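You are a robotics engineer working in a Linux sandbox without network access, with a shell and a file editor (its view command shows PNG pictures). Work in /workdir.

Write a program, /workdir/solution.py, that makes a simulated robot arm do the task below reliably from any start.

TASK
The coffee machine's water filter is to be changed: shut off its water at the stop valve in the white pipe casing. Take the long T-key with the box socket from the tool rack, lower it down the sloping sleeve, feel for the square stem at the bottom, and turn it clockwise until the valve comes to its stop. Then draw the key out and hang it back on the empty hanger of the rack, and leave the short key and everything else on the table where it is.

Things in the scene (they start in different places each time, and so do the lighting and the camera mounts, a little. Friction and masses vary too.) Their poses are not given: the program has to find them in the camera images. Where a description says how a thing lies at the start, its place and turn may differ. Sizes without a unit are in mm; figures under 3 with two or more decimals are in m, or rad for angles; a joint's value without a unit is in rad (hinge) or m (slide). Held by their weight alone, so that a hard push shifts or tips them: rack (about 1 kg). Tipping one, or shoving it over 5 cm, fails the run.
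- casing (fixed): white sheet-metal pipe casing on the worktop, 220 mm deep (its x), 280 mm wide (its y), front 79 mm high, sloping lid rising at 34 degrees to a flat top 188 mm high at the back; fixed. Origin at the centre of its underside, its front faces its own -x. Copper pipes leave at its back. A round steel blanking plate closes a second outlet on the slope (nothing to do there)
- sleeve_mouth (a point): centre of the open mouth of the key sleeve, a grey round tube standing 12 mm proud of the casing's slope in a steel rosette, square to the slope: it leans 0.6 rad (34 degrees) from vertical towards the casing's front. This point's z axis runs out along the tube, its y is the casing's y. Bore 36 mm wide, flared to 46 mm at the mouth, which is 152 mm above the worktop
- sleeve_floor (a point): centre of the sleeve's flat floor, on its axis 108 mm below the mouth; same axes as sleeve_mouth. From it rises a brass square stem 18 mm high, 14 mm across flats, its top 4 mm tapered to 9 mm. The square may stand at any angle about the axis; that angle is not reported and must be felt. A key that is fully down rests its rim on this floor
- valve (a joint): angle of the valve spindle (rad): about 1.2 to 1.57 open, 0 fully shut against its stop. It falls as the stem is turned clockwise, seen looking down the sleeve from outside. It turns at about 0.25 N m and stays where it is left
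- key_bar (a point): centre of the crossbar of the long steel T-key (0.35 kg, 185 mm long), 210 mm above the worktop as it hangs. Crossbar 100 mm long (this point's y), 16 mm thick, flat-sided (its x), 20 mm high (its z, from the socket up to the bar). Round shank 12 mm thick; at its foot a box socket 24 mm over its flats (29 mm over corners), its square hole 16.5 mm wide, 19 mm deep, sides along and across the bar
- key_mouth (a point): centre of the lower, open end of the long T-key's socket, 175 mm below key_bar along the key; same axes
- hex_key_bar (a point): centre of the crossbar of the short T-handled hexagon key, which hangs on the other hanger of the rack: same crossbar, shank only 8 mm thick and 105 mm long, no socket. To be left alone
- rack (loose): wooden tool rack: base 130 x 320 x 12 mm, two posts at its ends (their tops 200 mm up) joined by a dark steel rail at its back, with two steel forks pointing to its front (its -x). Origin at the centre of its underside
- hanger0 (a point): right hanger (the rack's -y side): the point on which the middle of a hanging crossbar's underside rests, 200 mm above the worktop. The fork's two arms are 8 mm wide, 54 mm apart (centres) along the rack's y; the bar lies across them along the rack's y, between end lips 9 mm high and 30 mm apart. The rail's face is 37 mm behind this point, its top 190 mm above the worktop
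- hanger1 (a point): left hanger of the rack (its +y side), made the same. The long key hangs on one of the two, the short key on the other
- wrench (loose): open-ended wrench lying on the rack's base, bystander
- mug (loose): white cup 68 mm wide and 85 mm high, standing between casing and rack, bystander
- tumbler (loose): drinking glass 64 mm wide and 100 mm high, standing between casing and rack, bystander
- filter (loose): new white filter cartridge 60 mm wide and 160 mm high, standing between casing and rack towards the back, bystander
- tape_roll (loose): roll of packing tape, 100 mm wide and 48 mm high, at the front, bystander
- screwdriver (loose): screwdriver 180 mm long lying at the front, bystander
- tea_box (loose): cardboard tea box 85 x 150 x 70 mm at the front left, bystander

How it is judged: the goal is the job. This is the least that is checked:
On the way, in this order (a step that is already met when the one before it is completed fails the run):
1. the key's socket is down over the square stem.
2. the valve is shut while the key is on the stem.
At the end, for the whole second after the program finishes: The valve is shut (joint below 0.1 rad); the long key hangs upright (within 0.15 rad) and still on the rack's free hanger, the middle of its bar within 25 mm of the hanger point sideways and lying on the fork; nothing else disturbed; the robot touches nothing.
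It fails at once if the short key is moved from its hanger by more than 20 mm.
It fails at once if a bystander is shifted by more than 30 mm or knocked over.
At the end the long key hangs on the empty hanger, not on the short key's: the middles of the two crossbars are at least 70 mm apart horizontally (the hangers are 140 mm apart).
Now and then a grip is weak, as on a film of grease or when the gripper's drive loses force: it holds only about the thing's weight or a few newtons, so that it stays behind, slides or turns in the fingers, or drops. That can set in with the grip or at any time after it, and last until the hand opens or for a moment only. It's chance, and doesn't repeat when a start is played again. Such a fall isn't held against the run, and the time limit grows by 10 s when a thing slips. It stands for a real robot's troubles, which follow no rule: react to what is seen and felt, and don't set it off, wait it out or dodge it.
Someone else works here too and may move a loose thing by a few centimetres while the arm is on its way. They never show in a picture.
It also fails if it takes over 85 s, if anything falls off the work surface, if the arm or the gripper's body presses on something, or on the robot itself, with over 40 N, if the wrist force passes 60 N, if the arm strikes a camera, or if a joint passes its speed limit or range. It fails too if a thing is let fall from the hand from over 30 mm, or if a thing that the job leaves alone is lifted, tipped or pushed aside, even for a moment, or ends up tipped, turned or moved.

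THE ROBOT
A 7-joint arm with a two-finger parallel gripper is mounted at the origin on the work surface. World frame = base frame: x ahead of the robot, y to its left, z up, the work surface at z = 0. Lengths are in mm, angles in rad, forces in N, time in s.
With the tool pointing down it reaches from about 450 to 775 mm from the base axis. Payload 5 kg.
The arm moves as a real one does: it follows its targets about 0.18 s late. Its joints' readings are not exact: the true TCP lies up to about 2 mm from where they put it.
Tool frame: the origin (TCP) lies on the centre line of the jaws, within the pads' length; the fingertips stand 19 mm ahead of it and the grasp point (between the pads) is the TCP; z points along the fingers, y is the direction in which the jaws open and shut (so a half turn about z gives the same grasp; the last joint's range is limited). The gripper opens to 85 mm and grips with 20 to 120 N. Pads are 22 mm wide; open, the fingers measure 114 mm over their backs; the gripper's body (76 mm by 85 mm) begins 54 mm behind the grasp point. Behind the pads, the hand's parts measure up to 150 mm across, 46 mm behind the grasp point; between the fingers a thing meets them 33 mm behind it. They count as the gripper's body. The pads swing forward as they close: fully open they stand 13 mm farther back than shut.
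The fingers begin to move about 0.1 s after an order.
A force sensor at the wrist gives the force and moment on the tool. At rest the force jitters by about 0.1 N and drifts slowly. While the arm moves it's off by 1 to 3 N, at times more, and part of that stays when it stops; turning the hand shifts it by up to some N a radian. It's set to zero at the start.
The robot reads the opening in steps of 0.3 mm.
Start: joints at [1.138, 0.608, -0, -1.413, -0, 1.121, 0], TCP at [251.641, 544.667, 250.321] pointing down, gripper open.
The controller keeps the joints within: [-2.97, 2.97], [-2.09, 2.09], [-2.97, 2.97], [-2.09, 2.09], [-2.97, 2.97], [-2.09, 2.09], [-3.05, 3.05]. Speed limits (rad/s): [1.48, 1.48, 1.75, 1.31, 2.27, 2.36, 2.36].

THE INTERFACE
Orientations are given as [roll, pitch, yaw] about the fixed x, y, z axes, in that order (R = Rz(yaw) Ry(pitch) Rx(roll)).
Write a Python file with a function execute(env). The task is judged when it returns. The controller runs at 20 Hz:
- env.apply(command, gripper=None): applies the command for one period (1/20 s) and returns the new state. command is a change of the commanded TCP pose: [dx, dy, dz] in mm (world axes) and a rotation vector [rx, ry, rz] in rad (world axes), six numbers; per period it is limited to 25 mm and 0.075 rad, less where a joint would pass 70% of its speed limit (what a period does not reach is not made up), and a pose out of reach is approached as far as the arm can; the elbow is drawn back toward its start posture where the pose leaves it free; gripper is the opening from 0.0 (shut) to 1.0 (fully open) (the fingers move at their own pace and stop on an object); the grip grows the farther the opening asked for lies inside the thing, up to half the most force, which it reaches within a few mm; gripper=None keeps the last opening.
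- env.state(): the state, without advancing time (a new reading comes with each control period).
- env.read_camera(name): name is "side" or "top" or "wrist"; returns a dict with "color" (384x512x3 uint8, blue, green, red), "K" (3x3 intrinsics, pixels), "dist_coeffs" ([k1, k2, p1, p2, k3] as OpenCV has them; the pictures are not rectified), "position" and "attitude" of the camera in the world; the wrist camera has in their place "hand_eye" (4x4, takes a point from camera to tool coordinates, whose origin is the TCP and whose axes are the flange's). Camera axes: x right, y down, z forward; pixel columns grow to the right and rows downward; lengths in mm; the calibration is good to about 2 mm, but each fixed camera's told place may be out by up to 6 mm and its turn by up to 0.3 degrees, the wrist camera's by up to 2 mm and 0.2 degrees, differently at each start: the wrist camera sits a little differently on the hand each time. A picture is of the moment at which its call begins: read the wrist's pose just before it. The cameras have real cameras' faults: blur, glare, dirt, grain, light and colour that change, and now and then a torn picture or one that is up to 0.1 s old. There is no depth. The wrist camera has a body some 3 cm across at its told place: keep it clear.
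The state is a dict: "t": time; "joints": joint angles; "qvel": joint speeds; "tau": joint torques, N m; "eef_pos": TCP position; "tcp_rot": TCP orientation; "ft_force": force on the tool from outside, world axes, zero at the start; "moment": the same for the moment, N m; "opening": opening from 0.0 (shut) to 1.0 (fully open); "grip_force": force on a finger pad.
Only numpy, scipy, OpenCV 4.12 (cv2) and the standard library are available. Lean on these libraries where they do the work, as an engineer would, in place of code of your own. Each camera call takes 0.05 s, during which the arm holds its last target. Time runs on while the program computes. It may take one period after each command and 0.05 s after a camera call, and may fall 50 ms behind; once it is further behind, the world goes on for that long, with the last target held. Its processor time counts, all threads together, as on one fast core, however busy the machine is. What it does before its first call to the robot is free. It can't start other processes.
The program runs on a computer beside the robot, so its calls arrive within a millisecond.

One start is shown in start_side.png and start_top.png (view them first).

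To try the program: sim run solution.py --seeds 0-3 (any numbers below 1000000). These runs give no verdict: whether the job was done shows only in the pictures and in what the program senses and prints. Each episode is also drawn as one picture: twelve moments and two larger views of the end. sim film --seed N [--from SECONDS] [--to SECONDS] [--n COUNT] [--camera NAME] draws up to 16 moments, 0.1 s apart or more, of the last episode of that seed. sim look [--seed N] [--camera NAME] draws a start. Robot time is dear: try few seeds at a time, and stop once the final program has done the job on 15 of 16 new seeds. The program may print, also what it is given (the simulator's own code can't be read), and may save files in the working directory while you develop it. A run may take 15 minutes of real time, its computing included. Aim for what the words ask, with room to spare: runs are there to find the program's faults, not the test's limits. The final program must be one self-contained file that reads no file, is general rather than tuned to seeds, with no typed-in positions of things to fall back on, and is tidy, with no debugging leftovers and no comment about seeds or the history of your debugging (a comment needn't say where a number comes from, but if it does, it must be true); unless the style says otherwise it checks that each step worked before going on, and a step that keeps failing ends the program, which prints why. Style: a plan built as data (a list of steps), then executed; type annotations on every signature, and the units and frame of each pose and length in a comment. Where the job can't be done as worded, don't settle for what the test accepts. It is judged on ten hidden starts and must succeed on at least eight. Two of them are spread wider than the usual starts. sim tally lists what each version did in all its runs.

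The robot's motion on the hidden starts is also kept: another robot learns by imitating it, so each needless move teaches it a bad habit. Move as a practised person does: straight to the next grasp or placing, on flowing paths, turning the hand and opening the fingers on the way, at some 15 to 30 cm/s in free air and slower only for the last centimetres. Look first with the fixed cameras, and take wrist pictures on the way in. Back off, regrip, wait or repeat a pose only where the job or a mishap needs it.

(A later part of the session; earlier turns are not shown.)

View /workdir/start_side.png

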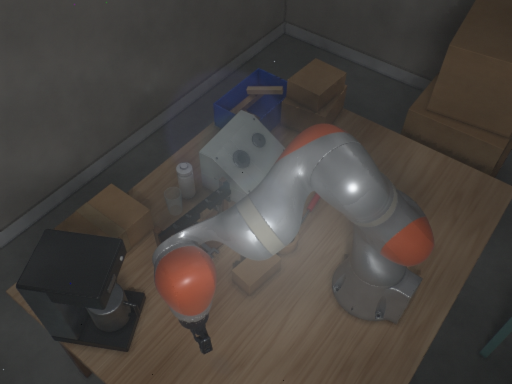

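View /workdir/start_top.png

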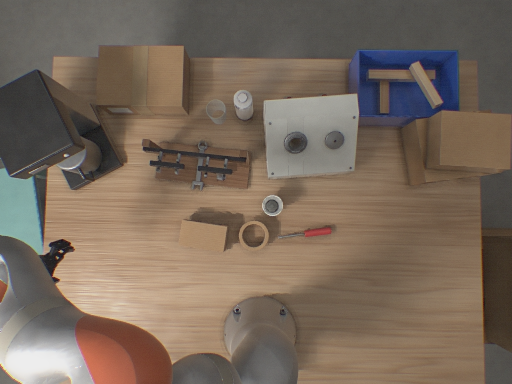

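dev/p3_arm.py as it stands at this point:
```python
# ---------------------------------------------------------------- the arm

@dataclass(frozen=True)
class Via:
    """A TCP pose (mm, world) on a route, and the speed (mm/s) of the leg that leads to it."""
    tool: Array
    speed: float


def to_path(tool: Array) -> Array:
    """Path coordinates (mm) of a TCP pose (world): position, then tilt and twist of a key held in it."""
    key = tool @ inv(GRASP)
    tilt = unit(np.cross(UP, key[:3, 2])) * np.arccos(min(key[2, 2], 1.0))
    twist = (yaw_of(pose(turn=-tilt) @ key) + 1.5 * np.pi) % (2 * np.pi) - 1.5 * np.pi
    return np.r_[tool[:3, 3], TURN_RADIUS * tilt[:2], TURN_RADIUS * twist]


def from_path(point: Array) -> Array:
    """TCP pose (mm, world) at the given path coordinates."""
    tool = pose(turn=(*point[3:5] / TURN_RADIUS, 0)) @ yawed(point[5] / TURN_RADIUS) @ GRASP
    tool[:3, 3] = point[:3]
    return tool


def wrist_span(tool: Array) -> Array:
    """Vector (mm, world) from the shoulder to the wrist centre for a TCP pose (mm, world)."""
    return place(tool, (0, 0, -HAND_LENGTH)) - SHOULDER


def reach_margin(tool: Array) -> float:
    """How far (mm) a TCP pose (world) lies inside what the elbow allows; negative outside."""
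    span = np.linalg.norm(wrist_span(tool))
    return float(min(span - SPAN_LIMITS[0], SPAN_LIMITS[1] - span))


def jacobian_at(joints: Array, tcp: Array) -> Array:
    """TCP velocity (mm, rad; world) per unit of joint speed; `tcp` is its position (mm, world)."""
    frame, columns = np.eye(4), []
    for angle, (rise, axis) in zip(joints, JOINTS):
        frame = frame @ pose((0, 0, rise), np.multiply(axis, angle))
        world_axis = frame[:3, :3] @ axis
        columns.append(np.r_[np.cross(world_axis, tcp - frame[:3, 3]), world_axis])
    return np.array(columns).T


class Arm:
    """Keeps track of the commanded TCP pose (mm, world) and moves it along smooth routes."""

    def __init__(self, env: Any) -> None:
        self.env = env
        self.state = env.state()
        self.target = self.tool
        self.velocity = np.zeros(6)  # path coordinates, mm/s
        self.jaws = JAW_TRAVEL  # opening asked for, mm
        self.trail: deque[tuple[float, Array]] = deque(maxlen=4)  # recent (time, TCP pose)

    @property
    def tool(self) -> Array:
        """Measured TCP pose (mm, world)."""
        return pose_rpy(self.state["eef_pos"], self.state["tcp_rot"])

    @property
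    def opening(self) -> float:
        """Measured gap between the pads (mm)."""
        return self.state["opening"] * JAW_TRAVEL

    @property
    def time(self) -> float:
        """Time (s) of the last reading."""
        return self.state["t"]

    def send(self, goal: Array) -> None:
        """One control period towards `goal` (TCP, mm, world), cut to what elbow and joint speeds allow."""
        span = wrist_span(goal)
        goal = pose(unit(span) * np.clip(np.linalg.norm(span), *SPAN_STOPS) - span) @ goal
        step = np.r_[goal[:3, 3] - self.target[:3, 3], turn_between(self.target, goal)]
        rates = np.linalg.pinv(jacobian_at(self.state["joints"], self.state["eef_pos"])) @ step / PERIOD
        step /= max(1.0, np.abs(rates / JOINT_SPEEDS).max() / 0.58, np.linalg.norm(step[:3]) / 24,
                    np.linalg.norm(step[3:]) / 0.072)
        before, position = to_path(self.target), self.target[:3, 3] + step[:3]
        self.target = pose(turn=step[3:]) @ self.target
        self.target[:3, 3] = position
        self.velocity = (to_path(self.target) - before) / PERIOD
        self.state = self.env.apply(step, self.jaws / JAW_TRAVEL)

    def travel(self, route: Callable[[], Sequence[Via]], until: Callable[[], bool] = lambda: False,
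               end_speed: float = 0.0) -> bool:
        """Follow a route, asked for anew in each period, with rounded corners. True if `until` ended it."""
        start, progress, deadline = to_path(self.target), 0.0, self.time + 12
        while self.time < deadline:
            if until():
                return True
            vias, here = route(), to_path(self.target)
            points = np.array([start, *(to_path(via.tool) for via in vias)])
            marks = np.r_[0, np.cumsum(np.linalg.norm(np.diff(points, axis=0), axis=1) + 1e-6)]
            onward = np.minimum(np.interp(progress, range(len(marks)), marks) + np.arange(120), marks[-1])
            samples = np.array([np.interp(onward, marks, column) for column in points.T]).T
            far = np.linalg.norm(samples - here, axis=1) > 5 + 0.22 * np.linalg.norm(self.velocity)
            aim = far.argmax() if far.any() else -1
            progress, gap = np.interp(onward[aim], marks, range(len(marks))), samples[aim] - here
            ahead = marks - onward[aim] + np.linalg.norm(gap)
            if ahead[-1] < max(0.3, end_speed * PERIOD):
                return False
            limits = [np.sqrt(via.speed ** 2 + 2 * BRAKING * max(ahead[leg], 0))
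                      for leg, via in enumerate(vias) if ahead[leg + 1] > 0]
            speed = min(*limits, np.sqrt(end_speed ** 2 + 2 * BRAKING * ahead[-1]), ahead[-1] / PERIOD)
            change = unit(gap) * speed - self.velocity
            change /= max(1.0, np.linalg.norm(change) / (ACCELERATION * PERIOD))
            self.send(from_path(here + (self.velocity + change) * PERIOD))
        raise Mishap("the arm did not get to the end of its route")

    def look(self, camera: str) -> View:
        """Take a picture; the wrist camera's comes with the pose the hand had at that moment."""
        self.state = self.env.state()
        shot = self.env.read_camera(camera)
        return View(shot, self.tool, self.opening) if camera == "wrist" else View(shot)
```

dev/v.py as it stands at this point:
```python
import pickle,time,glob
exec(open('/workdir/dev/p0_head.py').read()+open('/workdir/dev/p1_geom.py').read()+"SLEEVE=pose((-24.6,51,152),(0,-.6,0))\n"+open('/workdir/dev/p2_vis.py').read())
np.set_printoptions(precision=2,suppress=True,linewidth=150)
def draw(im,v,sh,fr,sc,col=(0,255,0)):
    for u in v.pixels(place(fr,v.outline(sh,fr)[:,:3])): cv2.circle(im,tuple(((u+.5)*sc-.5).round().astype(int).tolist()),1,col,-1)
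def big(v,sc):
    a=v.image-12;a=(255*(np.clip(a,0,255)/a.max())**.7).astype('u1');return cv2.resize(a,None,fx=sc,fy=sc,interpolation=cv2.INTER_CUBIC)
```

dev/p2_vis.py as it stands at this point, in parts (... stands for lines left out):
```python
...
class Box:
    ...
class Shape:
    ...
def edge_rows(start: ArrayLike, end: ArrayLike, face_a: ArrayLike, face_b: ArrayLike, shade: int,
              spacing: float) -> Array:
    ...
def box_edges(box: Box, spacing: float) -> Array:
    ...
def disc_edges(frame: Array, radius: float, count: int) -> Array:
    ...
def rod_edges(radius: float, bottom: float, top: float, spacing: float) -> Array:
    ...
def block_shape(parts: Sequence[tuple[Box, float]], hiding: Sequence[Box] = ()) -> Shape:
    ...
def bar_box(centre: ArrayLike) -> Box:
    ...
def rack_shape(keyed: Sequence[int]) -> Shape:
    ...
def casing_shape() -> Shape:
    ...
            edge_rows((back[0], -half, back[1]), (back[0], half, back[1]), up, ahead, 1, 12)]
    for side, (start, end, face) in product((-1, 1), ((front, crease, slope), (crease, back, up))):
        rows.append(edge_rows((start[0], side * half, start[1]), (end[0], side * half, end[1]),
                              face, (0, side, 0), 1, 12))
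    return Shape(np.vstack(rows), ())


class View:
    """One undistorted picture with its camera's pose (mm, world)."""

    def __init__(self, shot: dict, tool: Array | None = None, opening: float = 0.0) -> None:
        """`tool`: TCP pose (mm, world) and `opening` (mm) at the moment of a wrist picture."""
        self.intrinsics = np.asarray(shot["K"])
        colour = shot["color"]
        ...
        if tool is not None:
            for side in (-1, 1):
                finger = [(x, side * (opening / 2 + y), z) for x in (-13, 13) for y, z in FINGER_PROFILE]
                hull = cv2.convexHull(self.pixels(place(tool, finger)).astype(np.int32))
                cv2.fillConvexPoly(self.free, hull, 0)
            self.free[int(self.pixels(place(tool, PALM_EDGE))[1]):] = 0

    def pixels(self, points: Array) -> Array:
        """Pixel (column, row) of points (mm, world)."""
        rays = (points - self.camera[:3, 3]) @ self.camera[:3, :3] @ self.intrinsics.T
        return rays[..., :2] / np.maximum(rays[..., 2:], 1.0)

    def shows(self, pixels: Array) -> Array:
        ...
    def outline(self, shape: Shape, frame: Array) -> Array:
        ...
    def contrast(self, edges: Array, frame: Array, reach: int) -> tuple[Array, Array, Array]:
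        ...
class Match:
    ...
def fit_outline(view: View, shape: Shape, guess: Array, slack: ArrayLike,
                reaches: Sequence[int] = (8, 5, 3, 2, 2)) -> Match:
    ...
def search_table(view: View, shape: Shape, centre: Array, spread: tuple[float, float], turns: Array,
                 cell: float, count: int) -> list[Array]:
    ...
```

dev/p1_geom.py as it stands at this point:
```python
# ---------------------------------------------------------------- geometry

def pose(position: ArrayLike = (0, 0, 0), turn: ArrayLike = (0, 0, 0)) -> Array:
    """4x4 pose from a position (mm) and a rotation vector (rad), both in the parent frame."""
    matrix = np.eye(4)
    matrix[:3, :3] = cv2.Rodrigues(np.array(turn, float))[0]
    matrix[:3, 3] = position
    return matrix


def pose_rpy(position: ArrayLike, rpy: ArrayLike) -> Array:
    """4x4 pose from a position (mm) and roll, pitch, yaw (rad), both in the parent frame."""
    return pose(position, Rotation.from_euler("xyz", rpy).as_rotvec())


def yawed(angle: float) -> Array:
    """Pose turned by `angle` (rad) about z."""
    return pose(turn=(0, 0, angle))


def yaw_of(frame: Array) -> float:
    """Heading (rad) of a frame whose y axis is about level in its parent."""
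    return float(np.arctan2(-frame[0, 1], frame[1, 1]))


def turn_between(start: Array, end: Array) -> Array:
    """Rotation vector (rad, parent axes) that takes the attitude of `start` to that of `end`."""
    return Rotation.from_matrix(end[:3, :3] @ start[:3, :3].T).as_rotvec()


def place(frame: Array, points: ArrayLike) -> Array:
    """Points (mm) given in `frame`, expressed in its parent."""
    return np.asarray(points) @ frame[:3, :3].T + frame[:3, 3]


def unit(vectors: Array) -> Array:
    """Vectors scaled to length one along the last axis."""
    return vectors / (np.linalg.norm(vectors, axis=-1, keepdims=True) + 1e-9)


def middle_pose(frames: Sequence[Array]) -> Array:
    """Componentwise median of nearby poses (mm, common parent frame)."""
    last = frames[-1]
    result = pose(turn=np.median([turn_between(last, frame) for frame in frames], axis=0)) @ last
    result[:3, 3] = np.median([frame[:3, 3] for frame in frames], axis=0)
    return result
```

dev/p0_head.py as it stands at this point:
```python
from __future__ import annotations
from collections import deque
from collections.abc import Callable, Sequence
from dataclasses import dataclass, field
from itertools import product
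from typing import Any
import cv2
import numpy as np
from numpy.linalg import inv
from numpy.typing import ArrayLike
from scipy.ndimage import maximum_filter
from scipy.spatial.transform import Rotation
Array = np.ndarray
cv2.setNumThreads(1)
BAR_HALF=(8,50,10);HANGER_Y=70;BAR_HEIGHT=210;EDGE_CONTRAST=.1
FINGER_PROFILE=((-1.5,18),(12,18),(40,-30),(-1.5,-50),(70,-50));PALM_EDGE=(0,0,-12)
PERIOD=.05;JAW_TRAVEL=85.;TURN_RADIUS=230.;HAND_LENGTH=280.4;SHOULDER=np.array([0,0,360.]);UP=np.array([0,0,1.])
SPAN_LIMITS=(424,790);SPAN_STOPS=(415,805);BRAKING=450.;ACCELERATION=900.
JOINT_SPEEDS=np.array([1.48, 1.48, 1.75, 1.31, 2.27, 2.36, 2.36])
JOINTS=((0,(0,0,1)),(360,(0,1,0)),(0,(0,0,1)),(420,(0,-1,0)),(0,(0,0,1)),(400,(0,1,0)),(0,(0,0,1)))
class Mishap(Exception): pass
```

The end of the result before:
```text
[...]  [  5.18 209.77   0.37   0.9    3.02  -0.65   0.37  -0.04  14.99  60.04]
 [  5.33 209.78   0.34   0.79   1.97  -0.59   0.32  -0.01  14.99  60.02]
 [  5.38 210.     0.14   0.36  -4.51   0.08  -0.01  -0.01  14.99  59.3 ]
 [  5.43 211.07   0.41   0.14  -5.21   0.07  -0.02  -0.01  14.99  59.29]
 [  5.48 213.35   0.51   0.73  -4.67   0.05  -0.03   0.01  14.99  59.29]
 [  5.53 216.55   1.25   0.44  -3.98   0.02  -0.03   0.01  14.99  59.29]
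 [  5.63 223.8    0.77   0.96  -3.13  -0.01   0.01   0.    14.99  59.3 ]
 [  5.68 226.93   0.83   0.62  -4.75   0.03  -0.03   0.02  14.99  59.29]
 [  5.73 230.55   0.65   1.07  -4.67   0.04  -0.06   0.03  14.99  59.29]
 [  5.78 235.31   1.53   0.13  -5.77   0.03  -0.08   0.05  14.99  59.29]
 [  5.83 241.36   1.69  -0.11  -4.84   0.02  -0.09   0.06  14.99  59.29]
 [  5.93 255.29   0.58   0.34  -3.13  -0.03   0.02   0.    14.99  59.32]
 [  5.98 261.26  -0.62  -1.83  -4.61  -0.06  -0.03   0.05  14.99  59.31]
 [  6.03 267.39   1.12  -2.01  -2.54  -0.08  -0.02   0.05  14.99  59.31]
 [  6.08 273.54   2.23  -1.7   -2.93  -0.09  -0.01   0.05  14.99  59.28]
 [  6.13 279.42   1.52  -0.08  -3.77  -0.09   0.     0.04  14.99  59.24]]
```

```bash
cd /workdir; cat > dev/p0_head.py <<'E'
"""Shut the stop valve in the pipe casing with the long T-key, and hang the key back on the rack.

The sleeve leans towards the robot, and the elbow cannot fold far enough to put the hand in line with it.
The crossbar is therefore gripped at a slant, and the hand circles the key's axis as it turns the valve.

Units: mm, rad, s, N, N m. A pose is a 4x4 matrix that takes points from a frame to its parent. Frames:
  world   the robot's base frame
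  tool    origin at the TCP, z along the fingers, y across the jaws
  key     origin in the middle of the crossbar, y along it towards the hand, z from the socket to the bar
  rack    origin on the worktop midway between the hangers, x towards the rail, z up
  casing  origin in the middle of its underside, x towards its back, z up
  sleeve  origin in the middle of the mouth, z out along the tube, y as the casing's
"""
from __future__ import annotations

from collections import Counter, deque
from collections.abc import Callable, Sequence
from dataclasses import dataclass
from itertools import product
from typing import Any

import cv2
import numpy as np
from numpy.linalg import inv
from numpy.typing import ArrayLike
from scipy.ndimage import maximum_filter
from scipy.spatial.transform import Rotation

Array = np.ndarray
UP = np.array([0.0, 0.0, 1.0])

# The robot.
PERIOD = 0.05  # s
SERVO_LAG = 0.1  # s, the part of the arm's lag that a command can make up for
JOINTS = ((0, (0, 0, 1)), (360, (0, 1, 0)), (0, (0, 0, 1)), (420, (0, -1, 0)),
          (0, (0, 0, 1)), (400, (0, 1, 0)), (0, (0, 0, 1)))  # offset along the link (mm), axis; link frames
JOINT_SPEEDS = np.array([1.48, 1.48, 1.75, 1.31, 2.27, 2.36, 2.36])  # rad/s
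SHOULDER = np.array([0.0, 0.0, 360.0])  # mm, world
HAND_LENGTH = 280.4  # mm, wrist centre to TCP
SPAN_LIMITS = (420.0, 795.0)  # mm, shoulder to wrist centre: what a plan may use
SPAN_STOPS = (414.5, 806.0)  # mm, shoulder to wrist centre: what a command may use
SENSOR = (0.0, 0.0, -198.0)  # mm, tool: the point about which the moment is reported
HAND_MOMENT = 1.126  # N m, the hand's weight times its lever from the sensor
JAW_TRAVEL = 85.0  # mm
FINGER_PROFILE = ((-1.5, 18), (12, 18), (40, -30), (-1.5, -50), (70, -50))  # mm, tool: y beyond the pad, z
PALM_EDGE = (0.0, 0.0, -12.0)  # mm, tool: the wrist picture below this point is not used
HAND_BALLS = np.array([(76, -15, -123, 22), (0, 0, -90, 45), (0, 0, -160, 52),
                       (0, 0, -220, 58), (0, 0, -280, 75)])  # mm, tool: centre and radius; the camera first

# Motion.
TURN_RADIUS = 230.0  # mm of path that one radian of turning counts for
ACCELERATION = 900.0  # mm/s^2
BRAKING = 450.0  # mm/s^2
FREE_SPEED = 320.0  # mm/s
LOOK_INTERVAL = 0.24  # s between wrist pictures on the way

# The things.
BAR_HALF = (8.0, 50.0, 10.0)  # mm, key
KEY_LENGTH = 175.0  # mm, crossbar to socket mouth
KEY_TIP = (0.0, 0.0, -KEY_LENGTH)  # mm, key
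KEY_BALANCE = (0.0, 0.0, -60.0)  # mm, key: centre of mass
KEY_WEIGHT = 3.43  # N
HANGER_Y = 70.0  # mm, rack
BAR_HEIGHT = 210.0  # mm, rack: middle of a hanging crossbar
STEM_DEPTH = 90.0  # mm from the sleeve's mouth down to the top of the stem
FLOOR_DEPTH = 108.0  # mm from the sleeve's mouth down to its floor

# Handling.
SLANT = 0.7  # rad between the hand and the key
JAWS_READY = 38.0  # mm, open enough for the bar and narrow enough for the rail
PRESS = 9.0  # N along the key while feeling for the stem
TOUCH = 4.0  # N along the key that counts as contact
DRAG = 0.14  # N m about the key that means the stem is being driven
STOP_TORQUE = 0.65  # N m about the key that means the valve is at its stop
EDGE_CONTRAST = 0.1  # relative change of brightness at which an edge counts half


class Mishap(Exception):
    """A step did not work. `resume` names the step to go on with, if not the step's own fallback."""

    def __init__(self, reason: str, resume: str | None = None) -> None:
        super().__init__(reason)
        self.resume = resume


E
cat >> dev/p1_geom.py <<'E'
SLEEVE = pose((-24.6, 51, 152), (0, -0.6, 0))  # sleeve frame, mm, casing
GRASP = pose_rpy((0, 4, 0), (np.pi, SLANT, np.pi / 2))  # TCP on the crossbar, mm, key


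E
python3 - <<'E'
s=open('/workdir/dev/p3_arm.py').read()
a=s.index("class Arm:")
s=s[:a]+'''def within_reach(tool: Array) -> Array:
    """The TCP pose (mm, world), shifted if need be so that the elbow stays off its stops."""
    span = wrist_span(tool)
    return pose(unit(span) * np.clip(np.linalg.norm(span), *SPAN_STOPS) - span) @ tool


class Arm:
    """Keeps track of the commanded TCP pose and moves it along smooth routes."""

    def __init__(self, env: Any) -> None:
        self.env = env
        self.state = env.state()
        self.target = self.tool  # commanded TCP pose, mm, world
        self.point = to_path(self.target)  # path coordinates, mm
        self.velocity = np.zeros(6)  # path coordinates, mm/s
        self.jaws = JAW_TRAVEL  # opening asked for, mm
        self.camera_error = 0.0  # mm along the tool's y by which the wrist camera's told place is out
        self.last_look = -np.inf  # s

    @property
    def tool(self) -> Array:
        """Measured TCP pose (mm, world)."""
        return pose_rpy(self.state["eef_pos"], self.state["tcp_rot"])

    @property
    def opening(self) -> float:
        """Measured gap between the pads (mm)."""
        return self.state["opening"] * JAW_TRAVEL

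    @property
    def time(self) -> float:
        """Time (s) of the last reading."""
        return self.state["t"]

    def advance(self, change: Array) -> None:
        """One control period: move by `change` (path coordinates, mm), or by as much as the joints allow."""
        to_joints = np.linalg.pinv(jacobian_at(self.state["joints"], self.state["eef_pos"]))
        for _ in range(4):
            goal = within_reach(from_path(self.point + change))
            step = np.r_[goal[:3, 3] - self.target[:3, 3], turn_between(self.target, goal)]
            excess = max(np.abs(to_joints @ step / JOINT_SPEEDS).max() / (0.58 * PERIOD),
                         np.linalg.norm(step[:3]) / 24, np.linalg.norm(step[3:]) / 0.072)
            if excess <= 1:
                break
            change = change / (1.02 * excess)
        self.point, self.velocity, self.target = self.point + change, change / PERIOD, goal
        self.state = self.env.apply(step, self.jaws / JAW_TRAVEL)

    def send(self, tool: Array) -> None:
        """One control period towards a TCP pose (mm, world)."""
        self.advance(to_path(tool, self.point[5]) - self.point)

    def hold(self, periods: int = 1) -> None:
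        """Brake, or stay, for some control periods."""
        for _ in range(periods):
            self.advance(self.velocity * max(0, 1 - 2 * ACCELERATION * PERIOD / (norm(self.velocity) + 1e-9)) * PERIOD)

    def travel(self, route: Callable[[], Sequence[Via]], until: Callable[[], bool] = lambda: False,
               end_speed: float = 0.0) -> bool:
        """Follow a route, asked for anew in each period, with rounded corners. True if `until` ended it."""
        start, progress, deadline = self.point, 0.0, self.time + 12
        while self.time < deadline:
            if until():
                return True
            vias = route()
            points = np.array([start, *(to_path(via.tool) for via in vias)])
            marks = np.r_[0, np.cumsum(norm(np.diff(points, axis=0), axis=1) + 1e-6)]
            onward = np.minimum(np.interp(progress, range(len(marks)), marks) + np.arange(120), marks[-1])
            samples = np.array([np.interp(onward, marks, column) for column in points.T]).T
            far = norm(samples - self.point, axis=1) > 5 + 0.22 * norm(self.velocity)
            aim = far.argmax() if far.any() else -1
            progress, gap = np.interp(onward[aim], marks, range(len(marks))), samples[aim] - self.point
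            ahead = marks - onward[aim] + norm(gap)
            if ahead[-1] < max(0.3, end_speed * PERIOD):
                return False
            limits = [np.sqrt(via.speed ** 2 + 2 * BRAKING * max(ahead[leg], 0))
                      for leg, via in enumerate(vias) if ahead[leg + 1] > 0]
            speed = min(*limits, np.sqrt(end_speed ** 2 + 2 * BRAKING * ahead[-1]), ahead[-1] / PERIOD)
            change = unit(gap) * speed - self.velocity
            self.advance((self.velocity + change / max(1.0, norm(change) / (ACCELERATION * PERIOD))) * PERIOD)
        raise Mishap("the arm did not get to the end of its route")

    def look(self, camera: str) -> View:
        """Take a picture; the wrist camera's is placed by the pose that the hand has at that moment."""
        self.state = self.env.state()
        shot = self.env.read_camera(camera)
        if camera != "wrist":
            return View(shot)
        self.last_look = self.time
        hand_eye = pose((0, -self.camera_error, 0)) @ shot["hand_eye"]
        return View({**shot, "hand_eye": hand_eye}, self.tool, self.opening)

    def glance(self) -> View | None:
        """A wrist picture, if it is time for the next one."""
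        return self.look("wrist") if self.time - self.last_look > LOOK_INTERVAL else None


'''
s=s.replace('''def to_path(tool: Array) -> Array:
    """Path coordinates (mm) of a TCP pose (world): position, then tilt and twist of a key held in it."""''','''def to_path(tool: Array, near: float = -np.pi / 2 * TURN_RADIUS) -> Array:
    """Path coordinates (mm) of a TCP pose (mm, world): its position, then tilt and twist of a key held in it.

    The twist is taken within half a turn of `near` (path coordinate, mm).
    """''').replace("twist = (yaw_of(pose(turn=-tilt) @ key) + 1.5 * np.pi) % (2 * np.pi) - 1.5 * np.pi","lowest = near / TURN_RADIUS - np.pi\n    twist = (yaw_of(pose(turn=-tilt) @ key) - lowest) % (2 * np.pi) + lowest")
open('/workdir/dev/p3_arm.py','w').write(s)
s=open('/workdir/dev/p2_vis.py').read()
s=s.replace('''class View:''','''def key_shape(top: float, bottom: float, hiding: Sequence[Box] = ()) -> Shape:
    """The part of the long key between two heights (mm, key frame)."""
    blocks = block_shape([(bar_box((0, 0, 0)), 3.0), (Box((-12, -12, -KEY_LENGTH), (12, 12, -146)), 3.0)], hiding)
    edges = np.vstack([blocks.edges, rod_edges(6, -146, -10, 9)])
    return Shape(edges[(edges[:, 2] <= top) & (edges[:, 2] >= bottom)], blocks.solids)


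class View:''').replace('''    def pixels(self''','''    def hide_key(self, key: Array) -> None:
        """Leave out the part of the picture that a key at `key` (mm, world) covers."""
        for half, top, bottom in (((11, 53), 12, -13), ((9, 10), 0, -145), ((16, 16), -142, -179)):
            corners = list(product((-half[0], half[0]), (-half[1], half[1]), (top, bottom)))
            cv2.fillConvexPoly(self.free, cv2.convexHull(self.pixels(place(key, corners)).astype(np.int32)), 0)

    def pixels(self''')
open('/workdir/dev/p2_vis.py','w').write(s)
E
sed -i 's/np\.linalg\.norm/norm/g' dev/p1_geom.py dev/p2_vis.py dev/p3_arm.py; sed -i 's/from numpy.linalg import inv/from numpy.linalg import inv, norm/' dev/p0_head.py
cat > dev/p4_job.py <<'E'
# ---------------------------------------------------------------- what is known about the scene

CASING = casing_shape()
RACKS = {keyed: rack_shape(keyed) for keyed in ((-1, 1), (-1,), (1,))}
KEY = key_shape(10, -KEY_LENGTH)
RACK_BULK = Box((-25, -156, 0), (72, 156, 220))  # mm, rack
BENCH_ENDS = (Box((520, 480, 0), (1000, 900, 345)), Box((520, -900, 0), (1000, -480, 345)))  # mm, world: keep out


class Track:
    """A pose (mm) that follows the median of its last three sightings."""

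    def __init__(self, frame: Array) -> None:
        self.frame = frame
        self.sightings: deque[Array] = deque([frame], maxlen=3)
        self.seen = -np.inf  # s: the last time a sighting agreed with the one before it

    def add(self, frame: Array, time: float) -> None:
        """Take in a sighting (mm, same parent frame) made at `time`."""
        agrees = norm(place(frame, KEY_TIP) - place(self.sightings[-1], KEY_TIP)) < 6
        self.sightings.append(frame)
        self.frame = middle_pose(self.sightings)
        if agrees:
            self.seen = time


class Job:
    """The arm, and all that has been found out so far."""

    def __init__(self, env: Any) -> None:
        self.arm = Arm(env)
        self.rack = Track(np.eye(4))  # mm, world
        self.casing = Track(np.eye(4))  # mm, world
        self.hung = Track(np.eye(4))  # the long key on its hanger, mm, rack
        self.held = Track(inv(GRASP))  # the key in the hand, mm, tool
        self.evidence = 0.0  # for the long key's being on the left hanger; negative for the right
        self.lean = 0.0  # rad about the vertical: 0 with the hand on the rack's left, pi on its right
        self.loads: deque[Array] = deque(maxlen=8)  # recent readings in free air: N, N m; world
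        self.guide: Guide | None = None
        self.turned = 0.0  # rad the valve has been driven
        self.shut = False

    @property
    def side(self) -> int:
        """The long key's hanger: +1 left, -1 right."""
        return 1 if self.evidence > 0 else -1

    @property
    def sleeve(self) -> Array:
        """The sleeve frame (mm, world)."""
        return self.casing.frame @ SLEEVE

    def hanger(self, side: int | None = None) -> Array:
        """Pose (mm, world) of a key that hangs true on the given hanger, or else on the long key's."""
        return self.rack.frame @ pose((0, HANGER_Y * (side or self.side), BAR_HEIGHT))

    def holding(self, key: Array) -> Array:
        """TCP pose (mm, world) that brings the held key to `key` (mm, world)."""
        return key @ inv(self.held.frame)


def clearance(tool: Array, box: Box, frame: Array) -> float:
    """Gap (mm) between the hand at a TCP pose (mm, world) and a box given in `frame` (mm, world)."""
    centres = place(inv(frame) @ tool, HAND_BALLS[:, :3])
    return float((norm(centres - np.clip(centres, box.low, box.high), axis=1) - HAND_BALLS[:, 3]).min())


def room(tool: Array) -> float:
    """Margin (mm) of a TCP pose (mm, world) to the elbow's limits and to the tall things at the bench's ends."""
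    return min(reach_margin(tool), *(clearance(tool, box, np.eye(4)) - 5 for box in BENCH_ENDS))


def choose_lean(job: Job, hanger: Array) -> float:
    """The side of a hanger (mm, world) from which the hand has room and the least way to turn; see Job.lean."""
    def cost(lean: float) -> float:
        tool = hanger @ yawed(lean) @ GRASP
        margin = min(room(tool), room(pose((0, 0, 120)) @ tool) + 20)
        return abs(to_path(tool)[5] - job.arm.point[5]) + 100 * max(0.0, 15 - margin)
    return min((0.0, np.pi), key=cost)


def find_on_table(view: View, shape: Shape, centre: Array, spread: tuple[float, float], turn: float) -> Match:
    """Best match in a fixed camera's picture within `spread` (mm) and `turn` (rad) of `centre` (mm, world)."""
    guesses = search_table(view, shape, centre, spread, np.arange(-turn, turn + 0.01, 0.06), 5, 3)
    return max((fit_outline(view, shape, guess, (15, 15, 1, 0, 0, 0.1), (4, 3, 2, 2)) for guess in guesses),
               key=lambda match: match.support, default=Match(centre, 0.0, 0))


def socket_support(job: Job, view: View, rack: Array, side: int) -> Match:
    """How well the long key's lower end shows under one hanger of the rack at `rack` (mm, world)."""
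    offset = np.array([0, HANGER_Y * side, BAR_HEIGHT])
    hiding = [Box(tuple(box.low - offset), tuple(box.high - offset)) for box in RACKS[(-1, 1)].solids]
    return fit_outline(view, key_shape(-115, -KEY_LENGTH, hiding), rack @ pose(offset), (2, 2, 1, 0, 0, 0), (4, 3, 2))


def track_rack(job: Job, view: View, keyed: tuple[int, ...]) -> Match | None:
    """Find the rack, which may have been moved, in a wrist picture; `keyed` lists the hangers in use."""
    shape, known = RACKS[keyed], job.rack.frame
    level = pose((*known[:2, 3], 0), (0, 0, yaw_of(known)))
    guesses = [known, *search_table(view, shape, level, (60, 60), np.arange(-0.2, 0.21, 0.04), 2.5, 1)]
    match = max((fit_outline(view, shape, guess, (8, 8, 1.5, 0, 0, 0.03)) for guess in guesses),
                key=lambda match: match.support)
    note("rack", match)  #DEV
    if match.support < 0.42 or match.samples < 60:
        return None
    match.frame[2, 3] = np.clip(match.frame[2, 3], -3, 3)
    job.rack.add(match.frame, job.arm.time)
    return match


def track_casing(job: Job, view: View) -> None:
    """Refine the casing's pose from a wrist picture."""
    guess = job.casing.frame.copy()
    guess[2, 3] = 0
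    match = fit_outline(view, CASING, guess, (8, 8, 1.5, 0, 0, 0.006), (14, 8, 5, 3, 2))
    note("casing", match)  #DEV
    if match.support > 0.45 and match.samples > 45:
        job.casing.add(match.frame, job.arm.time)


def track_held(job: Job, view: View) -> None:
    """Refine the key's pose in the hand from a wrist picture, and mask the key in that picture."""
    match = fit_outline(view, KEY, view.tool @ job.held.frame, (1, 3, 3, 0.03, 0, 0), (10, 6, 4, 2, 2))
    note("held", match, inv(view.tool) @ match.frame)  #DEV
    if match.support > 0.58:
        held = inv(view.tool) @ match.frame
        job.arm.camera_error += 0.5 * held[1, 3]
        held[1, 3] = 0
        job.held.add(held, job.arm.time)
    view.hide_key(view.tool @ job.held.frame)


# ---------------------------------------------------------------- feeling

def read_load(job: Job) -> Array:
    """Force (N) and moment (N m) at the wrist, world axes, less the weight of hand and held key."""
    tool, state = job.arm.tool, job.arm.state
    lever = (place(tool @ job.held.frame, KEY_BALANCE) - place(tool, SENSOR)) / 1000
    weight_moment = np.cross(HAND_MOMENT * tool[:3, 2] + KEY_WEIGHT * lever, -UP)
    return np.r_[state["ft_force"] + KEY_WEIGHT * UP, state["moment"] - weight_moment]


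def check_grip(job: Job) -> None:
    """Raise if the crossbar is no longer between the pads."""
    if job.arm.opening < 12:
        raise Mishap("the key slipped out of the fingers", "stop")


class Guide:
    """Moves the held key along and about the sleeve's axis, giving way sideways to what its socket touches."""

    def __init__(self, job: Job) -> None:
        self.job = job
        self.sleeve = job.sleeve  # mm, world
        self.zero = np.median(job.loads, axis=0)  # N, N m; world
        key = inv(self.sleeve) @ job.arm.target @ job.held.frame
        self.feed = -float(job.arm.velocity[:3] @ self.sleeve[:3, 2])  # mm/s, inwards
        self.spin = 0.0  # rad/s, clockwise
        self.depth = KEY_LENGTH - key[2, 3] - SERVO_LAG * self.feed  # mm, socket's mouth below the sleeve's
        self.swing = swing_of(key)  # rad, anticlockwise from the hand's being straight up the slope
        self.shift = key[:2, 3].copy()  # mm, sleeve
        self.push = 0.0  # N on the key, outwards along the axis
        self.torque = 0.0  # N m with which the key is held back from turning clockwise
        self.sideways = np.zeros(2)  # N on the socket, sleeve

    def step(self, feed: float, spin: float, ramp: float = 500.0) -> None:
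        """One period at `feed` (mm/s inwards; reached at `ramp` mm/s^2) and `spin` (rad/s clockwise)."""
        self.feed = float(np.clip(feed, min(self.feed, 0) - ramp * PERIOD - 4, max(self.feed, 0) + ramp * PERIOD))
        self.spin += float(np.clip(spin - self.spin, -0.4, 0.2))
        self.depth += self.feed * PERIOD
        self.swing -= self.spin * PERIOD
        give = unit(self.sideways) * np.clip(norm(self.sideways) - 0.8, 0, 5)
        self.shift = np.clip(self.shift + 2.5 * give * PERIOD, -12, 12)
        key = key_in_sleeve(self.sleeve @ pose((*self.shift, 0)), self.depth + SERVO_LAG * self.feed, self.swing)
        self.job.arm.send(self.job.holding(key))
        check_grip(self.job)
        self.feel()

    def feel(self) -> None:
        """Split the wrist's reading into a force on the socket and a torque about the key."""
        tool, axes = self.job.arm.tool, self.sleeve[:3, :3]
        lever = (place(tool @ self.job.held.frame, (0, 0, 8 - KEY_LENGTH)) - place(tool, SENSOR)) / 1000
        effect = np.block([[axes, np.zeros((3, 1))], [np.cross(lever, axes.T).T, axes[:, 2:]]])
        trust = np.repeat([1.0, 40.0], 3)
        found = np.linalg.lstsq(effect * trust[:, None], (read_load(self.job) - self.zero) * trust, rcond=None)[0]
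        self.sideways, self.push, self.torque = found[:2], float(found[2]), float(found[3])
        note("g", self.depth, self.swing, *self.shift, *found, self.feed, self.spin)  #DEV

    def press(self, spin: float) -> None:
        """One period of leaning lightly on the key while turning it at `spin` (rad/s clockwise)."""
        if self.push > TOUCH:
            self.step(max(0.28 * (PRESS - self.push), -12), spin)
        else:
            self.step(14, spin, ramp=35)


def key_in_sleeve(sleeve: Array, depth: float, swing: float) -> Array:
    """Pose (mm, world) of a key on the axis of `sleeve` (mm, world); `depth` and `swing` as in Guide."""
    return sleeve @ pose((0, 0, KEY_LENGTH - depth), (0, 0, swing - np.pi / 2))


def swing_of(key: Array) -> float:
    """The swing (rad, as in Guide) of a key pose given in the sleeve frame (mm)."""
    return float(np.arctan2(key[1, 1], key[0, 1]))


def swing_range(job: Job, depth: float) -> tuple[float, float]:
    """Lowest and highest swing (rad, as in Guide) for which the hand has room with the key `depth` mm down."""
    def limit(swings: Array) -> float:
        for last, swing in zip(swings, swings[1:]):
            tool = job.holding(key_in_sleeve(job.sleeve, depth, swing))
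            if room(tool) < 0 or clearance(tool, RACK_BULK, job.rack.frame) < 5:
                return float(last)
        return float(swings[-1])
    return limit(np.arange(-0.2, -1.81, -0.04)), limit(np.arange(0.2, 1.61, 0.04))


def crossing(job: Job) -> tuple[float, float]:
    """How far (mm) above its hanger and how far out of the sleeve the key is taken to cross between them."""
    over_rack = place(inv(job.rack.frame) @ job.sleeve, (0, 0, 60))[0] > -45
    return (220.0, 90.0) if over_rack else (180.0, 60.0)


# ---------------------------------------------------------------- the steps

def survey(job: Job) -> None:
    """Find rack and casing from above, and make a first guess at which key is the long one."""
    view, middle = job.arm.look("top"), pose((560, 0, 0))
    rack, casing = (find_on_table(view, shape, middle, (220, 480), 0.96) for shape in (RACKS[(-1, 1)], CASING))
    note("top", rack, casing)  #DEV
    if rack.support < 0.42 or casing.support < 0.45:
        raise Mishap("the rack or the casing does not show in the top camera's picture")
    job.rack, job.casing = Track(rack.frame), Track(casing.frame)
    left, right = (socket_support(job, view, rack.frame, side).support for side in (1, -1))
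    job.evidence = 0.5 * (left - right)
    note("ev", left, right)  #DEV


def reach_hanger(job: Job) -> None:
    """Bring the open fingers round the long key's crossbar, checking rack and key with the wrist camera."""
    arm = job.arm
    arm.jaws = JAWS_READY
    side, began = job.side, arm.time
    job.hung = Track(pose((0, HANGER_Y * side, BAR_HEIGHT)))
    job.lean = choose_lean(job, job.hanger())
    committed = False

    def key() -> Array:
        return job.rack.frame @ job.hung.frame

    def route() -> list[Via]:
        grasp = yawed(job.lean) @ GRASP
        back = yawed(job.lean) @ pose((0, 16, 50)) @ GRASP
        vias = [Via(key() @ pose((-25, 0, 62)) @ back, FREE_SPEED), Via(key() @ back, 170)]
        return vias + [Via(key() @ grasp, 110)] * committed

    def watch() -> bool:
        nonlocal committed
        gap = norm(arm.tool[:3, 3] - key()[:3, 3])
        view = arm.glance() if (40 if committed else 0) < gap < 380 else None
        rack = view and track_rack(job, view, (-1, 1))
        if rack:
            for hanger in (-1, 1):
                socket = socket_support(job, view, rack.frame, hanger)
                note("sock", hanger, socket)  #DEV
                job.evidence += hanger * (socket.support - 0.35) * (socket.samples >= 25)
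            match = fit_outline(view, KEY, rack.frame @ job.hung.frame, (3, 3, 0, 0, 0, 0.02))
            note("key", match, inv(rack.frame) @ match.frame)  #DEV
            if match.support > 0.45 and match.samples > 60:
                job.hung.add(inv(rack.frame) @ match.frame, arm.time)
            committed = committed or (side * job.evidence > 0.5 and arm.time == job.rack.seen and gap < 150)
        return job.side != side

    while not (arm.travel(route, watch) or committed):
        arm.hold()
        if arm.time - began > 9:
            raise Mishap("the wrist camera does not show the long key clearly")
    if job.side != side:
        raise Mishap("the long key is on the other hanger")


def grip_key(job: Job) -> None:
    """Close the fingers and check that they hold the crossbar."""
    arm = job.arm
    arm.hold()
    arm.jaws = 0.0
    arm.hold(7)
    job.held = Track(inv(GRASP))
    if not 13 < arm.opening < 18:
        raise Mishap(f"the fingers closed to {arm.opening:.0f} mm, which is not the crossbar")


def carry_to_sleeve(job: Job) -> None:
    """Lift the key off its hanger and bring its socket to the sleeve's mouth."""
    arm = job.arm
    start, hanger = arm.target, job.hanger()
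    rise, out = crossing(job)
    swing = swing_range(job, -40)[1]
    lift = [Via(pose((0, 0, 24)) @ start, 90), Via(pose(hanger[:3, :3] @ (-50, 0, rise)) @ start, 260)]

    def route() -> list[Via]:
        return lift + [Via(job.holding(key_in_sleeve(job.sleeve, depth, swing)), speed)
                       for depth, speed in ((-out, FREE_SPEED), (-35, 170), (-10, 70))]

    def watch() -> bool:
        check_grip(job)
        job.loads.append(read_load(job))
        view = arm.glance() if norm(arm.tool[:3, 3] - start[:3, 3]) > 30 else None
        if view:
            track_held(job, view)
            track_casing(job, view)
        return False

    arm.travel(route, watch, end_speed=30)
    job.guide = Guide(job)


def lower_key(job: Job) -> None:
    """Lower the key down the sleeve to just above the stem, winding the hand back for the turn on the way."""
    guide = job.guide
    low, high = swing_range(job, STEM_DEPTH - 12)
    first, last = guide.swing, max(guide.swing, min(high, low + 3.3))
    deadline = job.arm.time + 6
    while guide.depth < STEM_DEPTH - 9:
        if job.arm.time > deadline or guide.push > 25:
            raise Mishap("the key does not go down the sleeve", "stop")
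        feed = min(np.sqrt(14 ** 2 + 500 * (STEM_DEPTH - 9 - guide.depth)), 30 if guide.depth < 6 else 100)
        spin = 6 * (guide.swing - np.interp(guide.depth, (0, STEM_DEPTH - 20), (first, last)))
        if guide.push > TOUCH + 2:
            guide.press(0)
        else:
            guide.step(feed, spin)


def seat_socket(job: Job) -> None:
    """Lean on the key and turn it slowly until the socket has dropped over the square and drives it."""
    guide = job.guide
    low, deadline, touched = swing_range(job, STEM_DEPTH - 12)[0], job.arm.time + 12, np.inf
    while True:
        if guide.push > TOUCH:
            touched = min(touched, guide.depth)
        deep = guide.depth > min(touched + 11, STEM_DEPTH + 7)
        if deep and guide.push > TOUCH and guide.torque > DRAG:
            return
        if guide.depth > FLOOR_DEPTH + 12 or job.arm.opening > 19:
            raise Mishap("the key gives way in the fingers", "stop")
        if guide.swing < low or job.arm.time > deadline:
            raise Mishap("the socket did not find the square", "stop")
        guide.press(-0.2 if guide.torque > DRAG else 0.7 * (guide.push > TOUCH))


def shut_valve(job: Job) -> None:
    """Turn clockwise until the valve's stop is felt."""
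    guide = job.guide
    low = swing_range(job, STEM_DEPTH - 12)[0]
    while guide.torque < STOP_TORQUE:
        if guide.swing < low:
            raise Mishap("the arm is at the end of its swing", "stop")
        if guide.depth > FLOOR_DEPTH + 12 or job.arm.opening > 19:
            raise Mishap("the key gives way in the fingers", "stop")
        guide.press(0.85 if job.turned < 1.05 else 0.5)
        job.turned += guide.spin * PERIOD * (guide.torque > DRAG / 2)
    print("turned", job.turned, guide.swing, low, guide.depth)  #DEV
    guide.spin = 0.0
    guide.swing += 0.04
    for _ in range(3):
        guide.step(-3, -0.8)
    job.shut = True


def draw_out(job: Job) -> None:
    """Pull the key off the stem and up the sleeve, turning the hand towards the rack's side on the way."""
    guide = job.guide
    job.lean = choose_lean(job, job.hanger())
    low, high = swing_range(job, -40)
    hang = to_path(job.hanger() @ yawed(job.lean) @ GRASP)[5]
    wanted = guide.swing + (hang - job.arm.point[5]) / TURN_RADIUS
    last, deadline = np.clip(wanted, low, high), job.arm.time + 6
    while guide.depth > -5:
        if job.arm.time > deadline or guide.push < -30:
            raise Mishap("the key does not come out of the sleeve", "stop")
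        clear = guide.depth < STEM_DEPTH - 8
        guide.step(-130 if clear else -45, np.clip(4 * (guide.swing - last), -0.9, 0.9) * clear, ramp=300)


def carry_to_rack(job: Job) -> None:
    """Bring the key back and in between the arms of its fork, to just above its resting place."""
    arm = job.arm
    rise, out = crossing(job)
    leave = Via(pose(job.sleeve[:3, 2] * (out + job.guide.depth)) @ arm.target, 220)

    def route() -> list[Via]:
        return [leave] + [Via(job.holding(job.hanger() @ pose(offset, (0, 0, job.lean))), speed) for offset, speed in
                          (((-50, 0, rise), FREE_SPEED), ((-25, 0, 80), 220), ((0, 0, 26), 130), ((0, 0, 5), 60))]

    def watch() -> bool:
        check_grip(job)
        job.loads.append(read_load(job))
        view = arm.glance() if arm.tool[2, 3] > BAR_HEIGHT + 25 else None
        if view:
            track_held(job, view)
            track_rack(job, view, (-job.side,))
        return False

    arm.travel(route, watch, end_speed=14)


def hang_key(job: Job) -> None:
    """Lower the crossbar until the fork takes its weight."""
    arm, zero = job.arm, np.median(job.loads, axis=0)
    while (read_load(job) - zero)[2] < 3:
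        if (arm.target @ job.held.frame)[2, 3] < BAR_HEIGHT - 12:
            raise Mishap("the fork is not under the crossbar", "stop")
        arm.send(pose((0, 0, -14 * PERIOD)) @ arm.target)
    arm.send(pose((0, 0, 14 * (SERVO_LAG + PERIOD))) @ arm.target)
    arm.velocity[:] = 0
    print("rest", (arm.tool @ job.held.frame)[2, 3])  #DEV


def let_go(job: Job) -> None:
    """Open the fingers, back away, and check that the key hangs."""
    arm = job.arm
    arm.jaws = JAWS_READY
    arm.hold(5)
    away = pose((0, 0, 70)) @ arm.target @ pose((0, 0, -35))
    arm.travel(lambda: [Via(away, 200)])
    arm.hold(4)
    view = arm.look("wrist")
    match = fit_outline(view, KEY, job.hanger(), (5, 5, 2, 0, 0, 0.05))
    print("end", match.support, (inv(job.hanger()) @ match.frame)[:3, 3])  #DEV


def execute(env: Any) -> None:
    cv2.setNumThreads(1)
    job = Job(env)
    for step in (survey, reach_hanger, grip_key, carry_to_sleeve, lower_key, seat_socket, shut_valve, draw_out, carry_to_rack, hang_key, let_go):
        for attempt in range(2):
            note("step", step.__name__)
            try:
                step(job)
                break
            except Mishap as m:
                print(step.__name__, job.arm.time, m)
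                if m.resume or attempt:
                    job.arm.hold(15); job.arm.look("wrist"); job.arm.look("top"); job.arm.look("side")
                    return
E
cat > dev/build.sh <<'E'
cd /workdir; cat dev/p0_head.py dev/p1_geom.py dev/p2_vis.py dev/p3_arm.py dev/p4_job.py > dev/all.py
cat dev/all.py dev/logw.py > dev/run.py; grep -v '#DEV' dev/all.py > solution.py
E
sed -i 's/_LG.notes.append((k,\(.*\),\*a))/_LG.notes.append((k,\1,*[(x.frame.copy(),x.support,x.samples) if isinstance(x,Match) else x for x in a]))/' dev/logw.py
sh dev/build.sh; sim run dev/run.py --seeds 0-3
```

```text
seed 0: stopped at 2.63 s: the program stopped with an error, or used up its computing time (2.63 s, 0.23 s of it while the program computed)
  peaks (forces smoothed over 0.04 s; joint_speed as a share of its limit): {'wrist_N': 1.71, 'joint_speed': 0.23}
  printed:
    Traceback (most recent call last):
      File "/workdir/dev/run.py", line 987, in execute
        try: _exec(_LG)
             ~~~~~^^^^^
      File "/workdir/dev/run.py", line 966, in execute
        step(job)
        ~~~~^^^^^
      File "/workdir/dev/run.py", line 800, in reach_hanger
        while not (arm.travel(route, watch) or committed):
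                   ~~~~~~~~~~^^^^^^^^^^^^^^
      File "/workdir/dev/run.py", line 494, in travel
        vias = route()
      File "/workdir/dev/run.py", line 781, in route
        return vias + [Via(key() @ grasp, 110)] * committed
                      ~~~~~~~~~~~~~~~~~~~~~~~~~~^~~~~~~~~~~
    TypeError: can't multiply sequence by non-int of type 'numpy.bool'
    LOG 58_12785
seed 1: stopped at 3.58 s: the program stopped with an error, or used up its computing time (3.58 s, 0.23 s of it while the program computed)
  peaks (forces smoothed over 0.04 s; joint_speed as a share of its limit): {'wrist_N': 1.95, 'joint_speed': 0.33}
  printed:
    Traceback (most recent call last):
      File "/workdir/dev/run.py", line 987, in execute
        try: _exec(_LG)
             ~~~~~^^^^^
      File "/workdir/dev/run.py", line 966, in execute
        step(job)
        ~~~~^^^^^
      File "/workdir/dev/run.py", line 800, in reach_hanger
        while not (arm.travel(route, watch) or committed):
                   ~~~~~~~~~~^^^^^^^^^^^^^^
      File "/workdir/dev/run.py", line 494, in travel
        vias = route()
      File "/workdir/dev/run.py", line 781, in route
        return vias + [Via(key() @ grasp, 110)] * committed
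                      ~~~~~~~~~~~~~~~~~~~~~~~~~~^~~~~~~~~~~
    TypeError: can't multiply sequence by non-int of type 'numpy.bool'
    LOG 163_12995
seed 2: stopped at 3.93 s: the program stopped with an error, or used up its computing time (3.93 s, 0.23 s of it while the program computed)
  peaks (forces smoothed over 0.04 s; joint_speed as a share of its limit): {'wrist_N': 1.77, 'joint_speed': 0.56}
  printed:
    Traceback (most recent call last):
      File "/workdir/dev/run.py", line 987, in execute
        try: _exec(_LG)
             ~~~~~^^^^^
      File "/workdir/dev/run.py", line 966, in execute
        step(job)
        ~~~~^^^^^
      File "/workdir/dev/run.py", line 800, in reach_hanger
        while not (arm.travel(route, watch) or committed):
                   ~~~~~~~~~~^^^^^^^^^^^^^^
      File "/workdir/dev/run.py", line 494, in travel
        vias = route()
      File "/workdir/dev/run.py", line 781, in route
        return vias + [Via(key() @ grasp, 110)] * committed
                      ~~~~~~~~~~~~~~~~~~~~~~~~~~^~~~~~~~~~~
    TypeError: can't multiply sequence by non-int of type 'numpy.bool'
    reach_hanger 2.125 the long key is on the other hanger
    LOG 333_13048
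seed 3: stopped at 2.73 s: the program stopped with an error, or used up its computing time (2.73 s, 0.23 s of it while the program computed)
  peaks (forces smoothed over 0.04 s; joint_speed as a share of its limit): {'wrist_N': 1.84, 'joint_speed': 0.35}
  printed:
    Traceback (most recent call last):
      File "/workdir/dev/run.py", line 987, in execute
        try: _exec(_LG)
             ~~~~~^^^^^
      File "/workdir/dev/run.py", line 966, in execute
        step(job)
        ~~~~^^^^^
      File "/workdir/dev/run.py", line 800, in reach_hanger
        while not (arm.travel(route, watch) or committed):
                   ~~~~~~~~~~^^^^^^^^^^^^^^
      File "/workdir/dev/run.py", line 494, in travel
        vias = route()
      File "/workdir/dev/run.py", line 781, in route
        return vias + [Via(key() @ grasp, 110)] * committed
                      ~~~~~~~~~~~~~~~~~~~~~~~~~~^~~~~~~~~~~
    TypeError: can't multiply sequence by non-int of type 'numpy.bool'
    LOG 165_13057
seed 0 drawn, picture: /workdir/pics/film_34_0.png
seed 1 drawn, picture: /workdir/pics/film_34_1.png
seed 2 drawn, picture: /workdir/pics/film_34_2.png
seed 3 drawn, picture: /workdir/pics/film_34_3.png
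4 run
```

```bash
cd /workdir; wc -l dev/p?_*.py; sed -i 's/return vias + \[Via(key() @ grasp, 110)\] \* committed/return [*vias, Via(key() @ grasp, 110)] if committed else vias/' dev/p4_job.py
cat > dev/show.py <<'E'
import sys
exec(open('/workdir/dev/all.py').read());exec(open('/workdir/dev/plot.py').read())
import pickle
np.set_printoptions(precision=1,suppress=True,linewidth=150)
L,P,N=pickle.load(open(f'/workdir/data/run_{sys.argv[1]}.pkl','rb'))
t0,t1=(float(sys.argv[2]),float(sys.argv[3])) if len(sys.argv)>2 else (0,999)
last=None
for k,t,pi,*a in N:
    if k=='g' or not t0<=t<=t1: continue
    if pi!=last or k=='step': print('\n%5.2f p%d'%(t,pi),end=' ')
    last=pi;print(k,end=' ')
    if k=='held': a=[(GRASP@a[1],*a[0][1:])]; print('r%.1f'%(turn_between(np.eye(4),a[0][0])[0]*175),end=' ')
    if k=='key': a=[(a[1],*a[0][1:])]
    for x in a:
        if isinstance(x,tuple) and len(x)==3: print('%.2f/%d'%x[1:],*(() if k=='sock' else ((x[0]@SLEEVE if k=='casing' else x[0])[:3,3],'%.3f'%yaw_of(x[0]))),end=' | ')
        else: print(round(x,2) if isinstance(x,float) else x,end=' ')
print()
L=[l for l in L if t0<=l[2]['t']<=t1]
t=np.array([s['t'] for _,_,s in L]);X=np.array([s['eef_pos'] for _,_,s in L]);g={round(n[1],3):n[3:] for n in N if n[0]=='g'}
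G=np.array([g.get(round(x,3),(0,)*10) for x in t])
plot([('speed,z',t,np.c_[np.r_[0,norm(np.diff(X,axis=0),axis=1)/np.diff(t)],X[:,2]]),('q',t,[s['joints'] for _,_,s in L]),('F',t,[s['ft_force'] for _,_,s in L]),('depth',t,G[:,0].clip(75,130)),('shift',t,G[:,2:4]),('f',t,G[:,4:7]),('torque swing',t,G[:,[7,1]]),('open,grip/4',t,[(min(s['opening']*85,25),s['grip_force']/4) for _,_,s in L])],'/workdir/z.png',H=150,marks=[(n[3],n[1]) for n in N if n[0]=='step'])
im=[cv2.putText(cv2.resize((255*(d['color']/255)**.75).astype('u1'),(320,240),interpolation=cv2.INTER_AREA),'%d %.1f'%(i,s['t']),(4,230),0,.6,(0,255,0),2) for i,(nm,s,d) in enumerate(P) if t0<=s['t']<=t1][:42]
im+=[im[0]*0]*(-len(im)%6);cv2.imwrite('/workdir/w.png',np.vstack([np.hstack(im[r:r+6]) for r in range(0,len(im),6)]))
E
sh dev/build.sh; sim run dev/run.py --seeds 0-2
```

```text
   85 dev/p0_head.py
   52 dev/p1_geom.py
  243 dev/p2_vis.py
  146 dev/p3_arm.py
  446 dev/p4_job.py
  972 total
seed 0: ran (23.41 s, 0.21 s of it while the program computed)
  peaks (forces smoothed over 0.04 s; joint_speed as a share of its limit): {'wrist_N': 39.05, 'joint_speed': 0.49}
  printed:
    turned 1.6624999999999976 -0.9343432490478617 -1.4400000000000002 105.99669132316029
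    rest 211.69586323814877
    end 0.47140979766845703 [-0.09343157  1.44014405 -0.35208222]
    LOG 58_12785
seed 1: ran (23.62 s, 0.23 s of it while the program computed)
  peaks (forces smoothed over 0.04 s; joint_speed as a share of its limit): {'wrist_N': 42.03, 'joint_speed': 0.45}
  printed:
    turned 1.4624999999999984 -0.4625000000002194 -1.1600000000000001 107.67075768501284
    rest 209.27147775737373
    end 0.4960937201976776 [-0.21047211  0.2277064  -0.40244354]
    LOG 163_12995
seed 2: stopped at 8.54 s: the force at the wrist passed 60 N (8.54 s, 0.23 s of it while the program computed)
  peaks (forces smoothed over 0.04 s; joint_speed as a share of its limit): {'wrist_N': 60.78, 'joint_speed': 0.57}
  printed:
    reach_hanger 1.6333 the long key is on the other hanger
    LOG 333_13048
seed 0 drawn, picture: /workdir/pics/film_37_0.png
seed 1 drawn, picture: /workdir/pics/film_37_1.png
seed 2 drawn, picture: /workdir/pics/film_37_2.png
3 run
```

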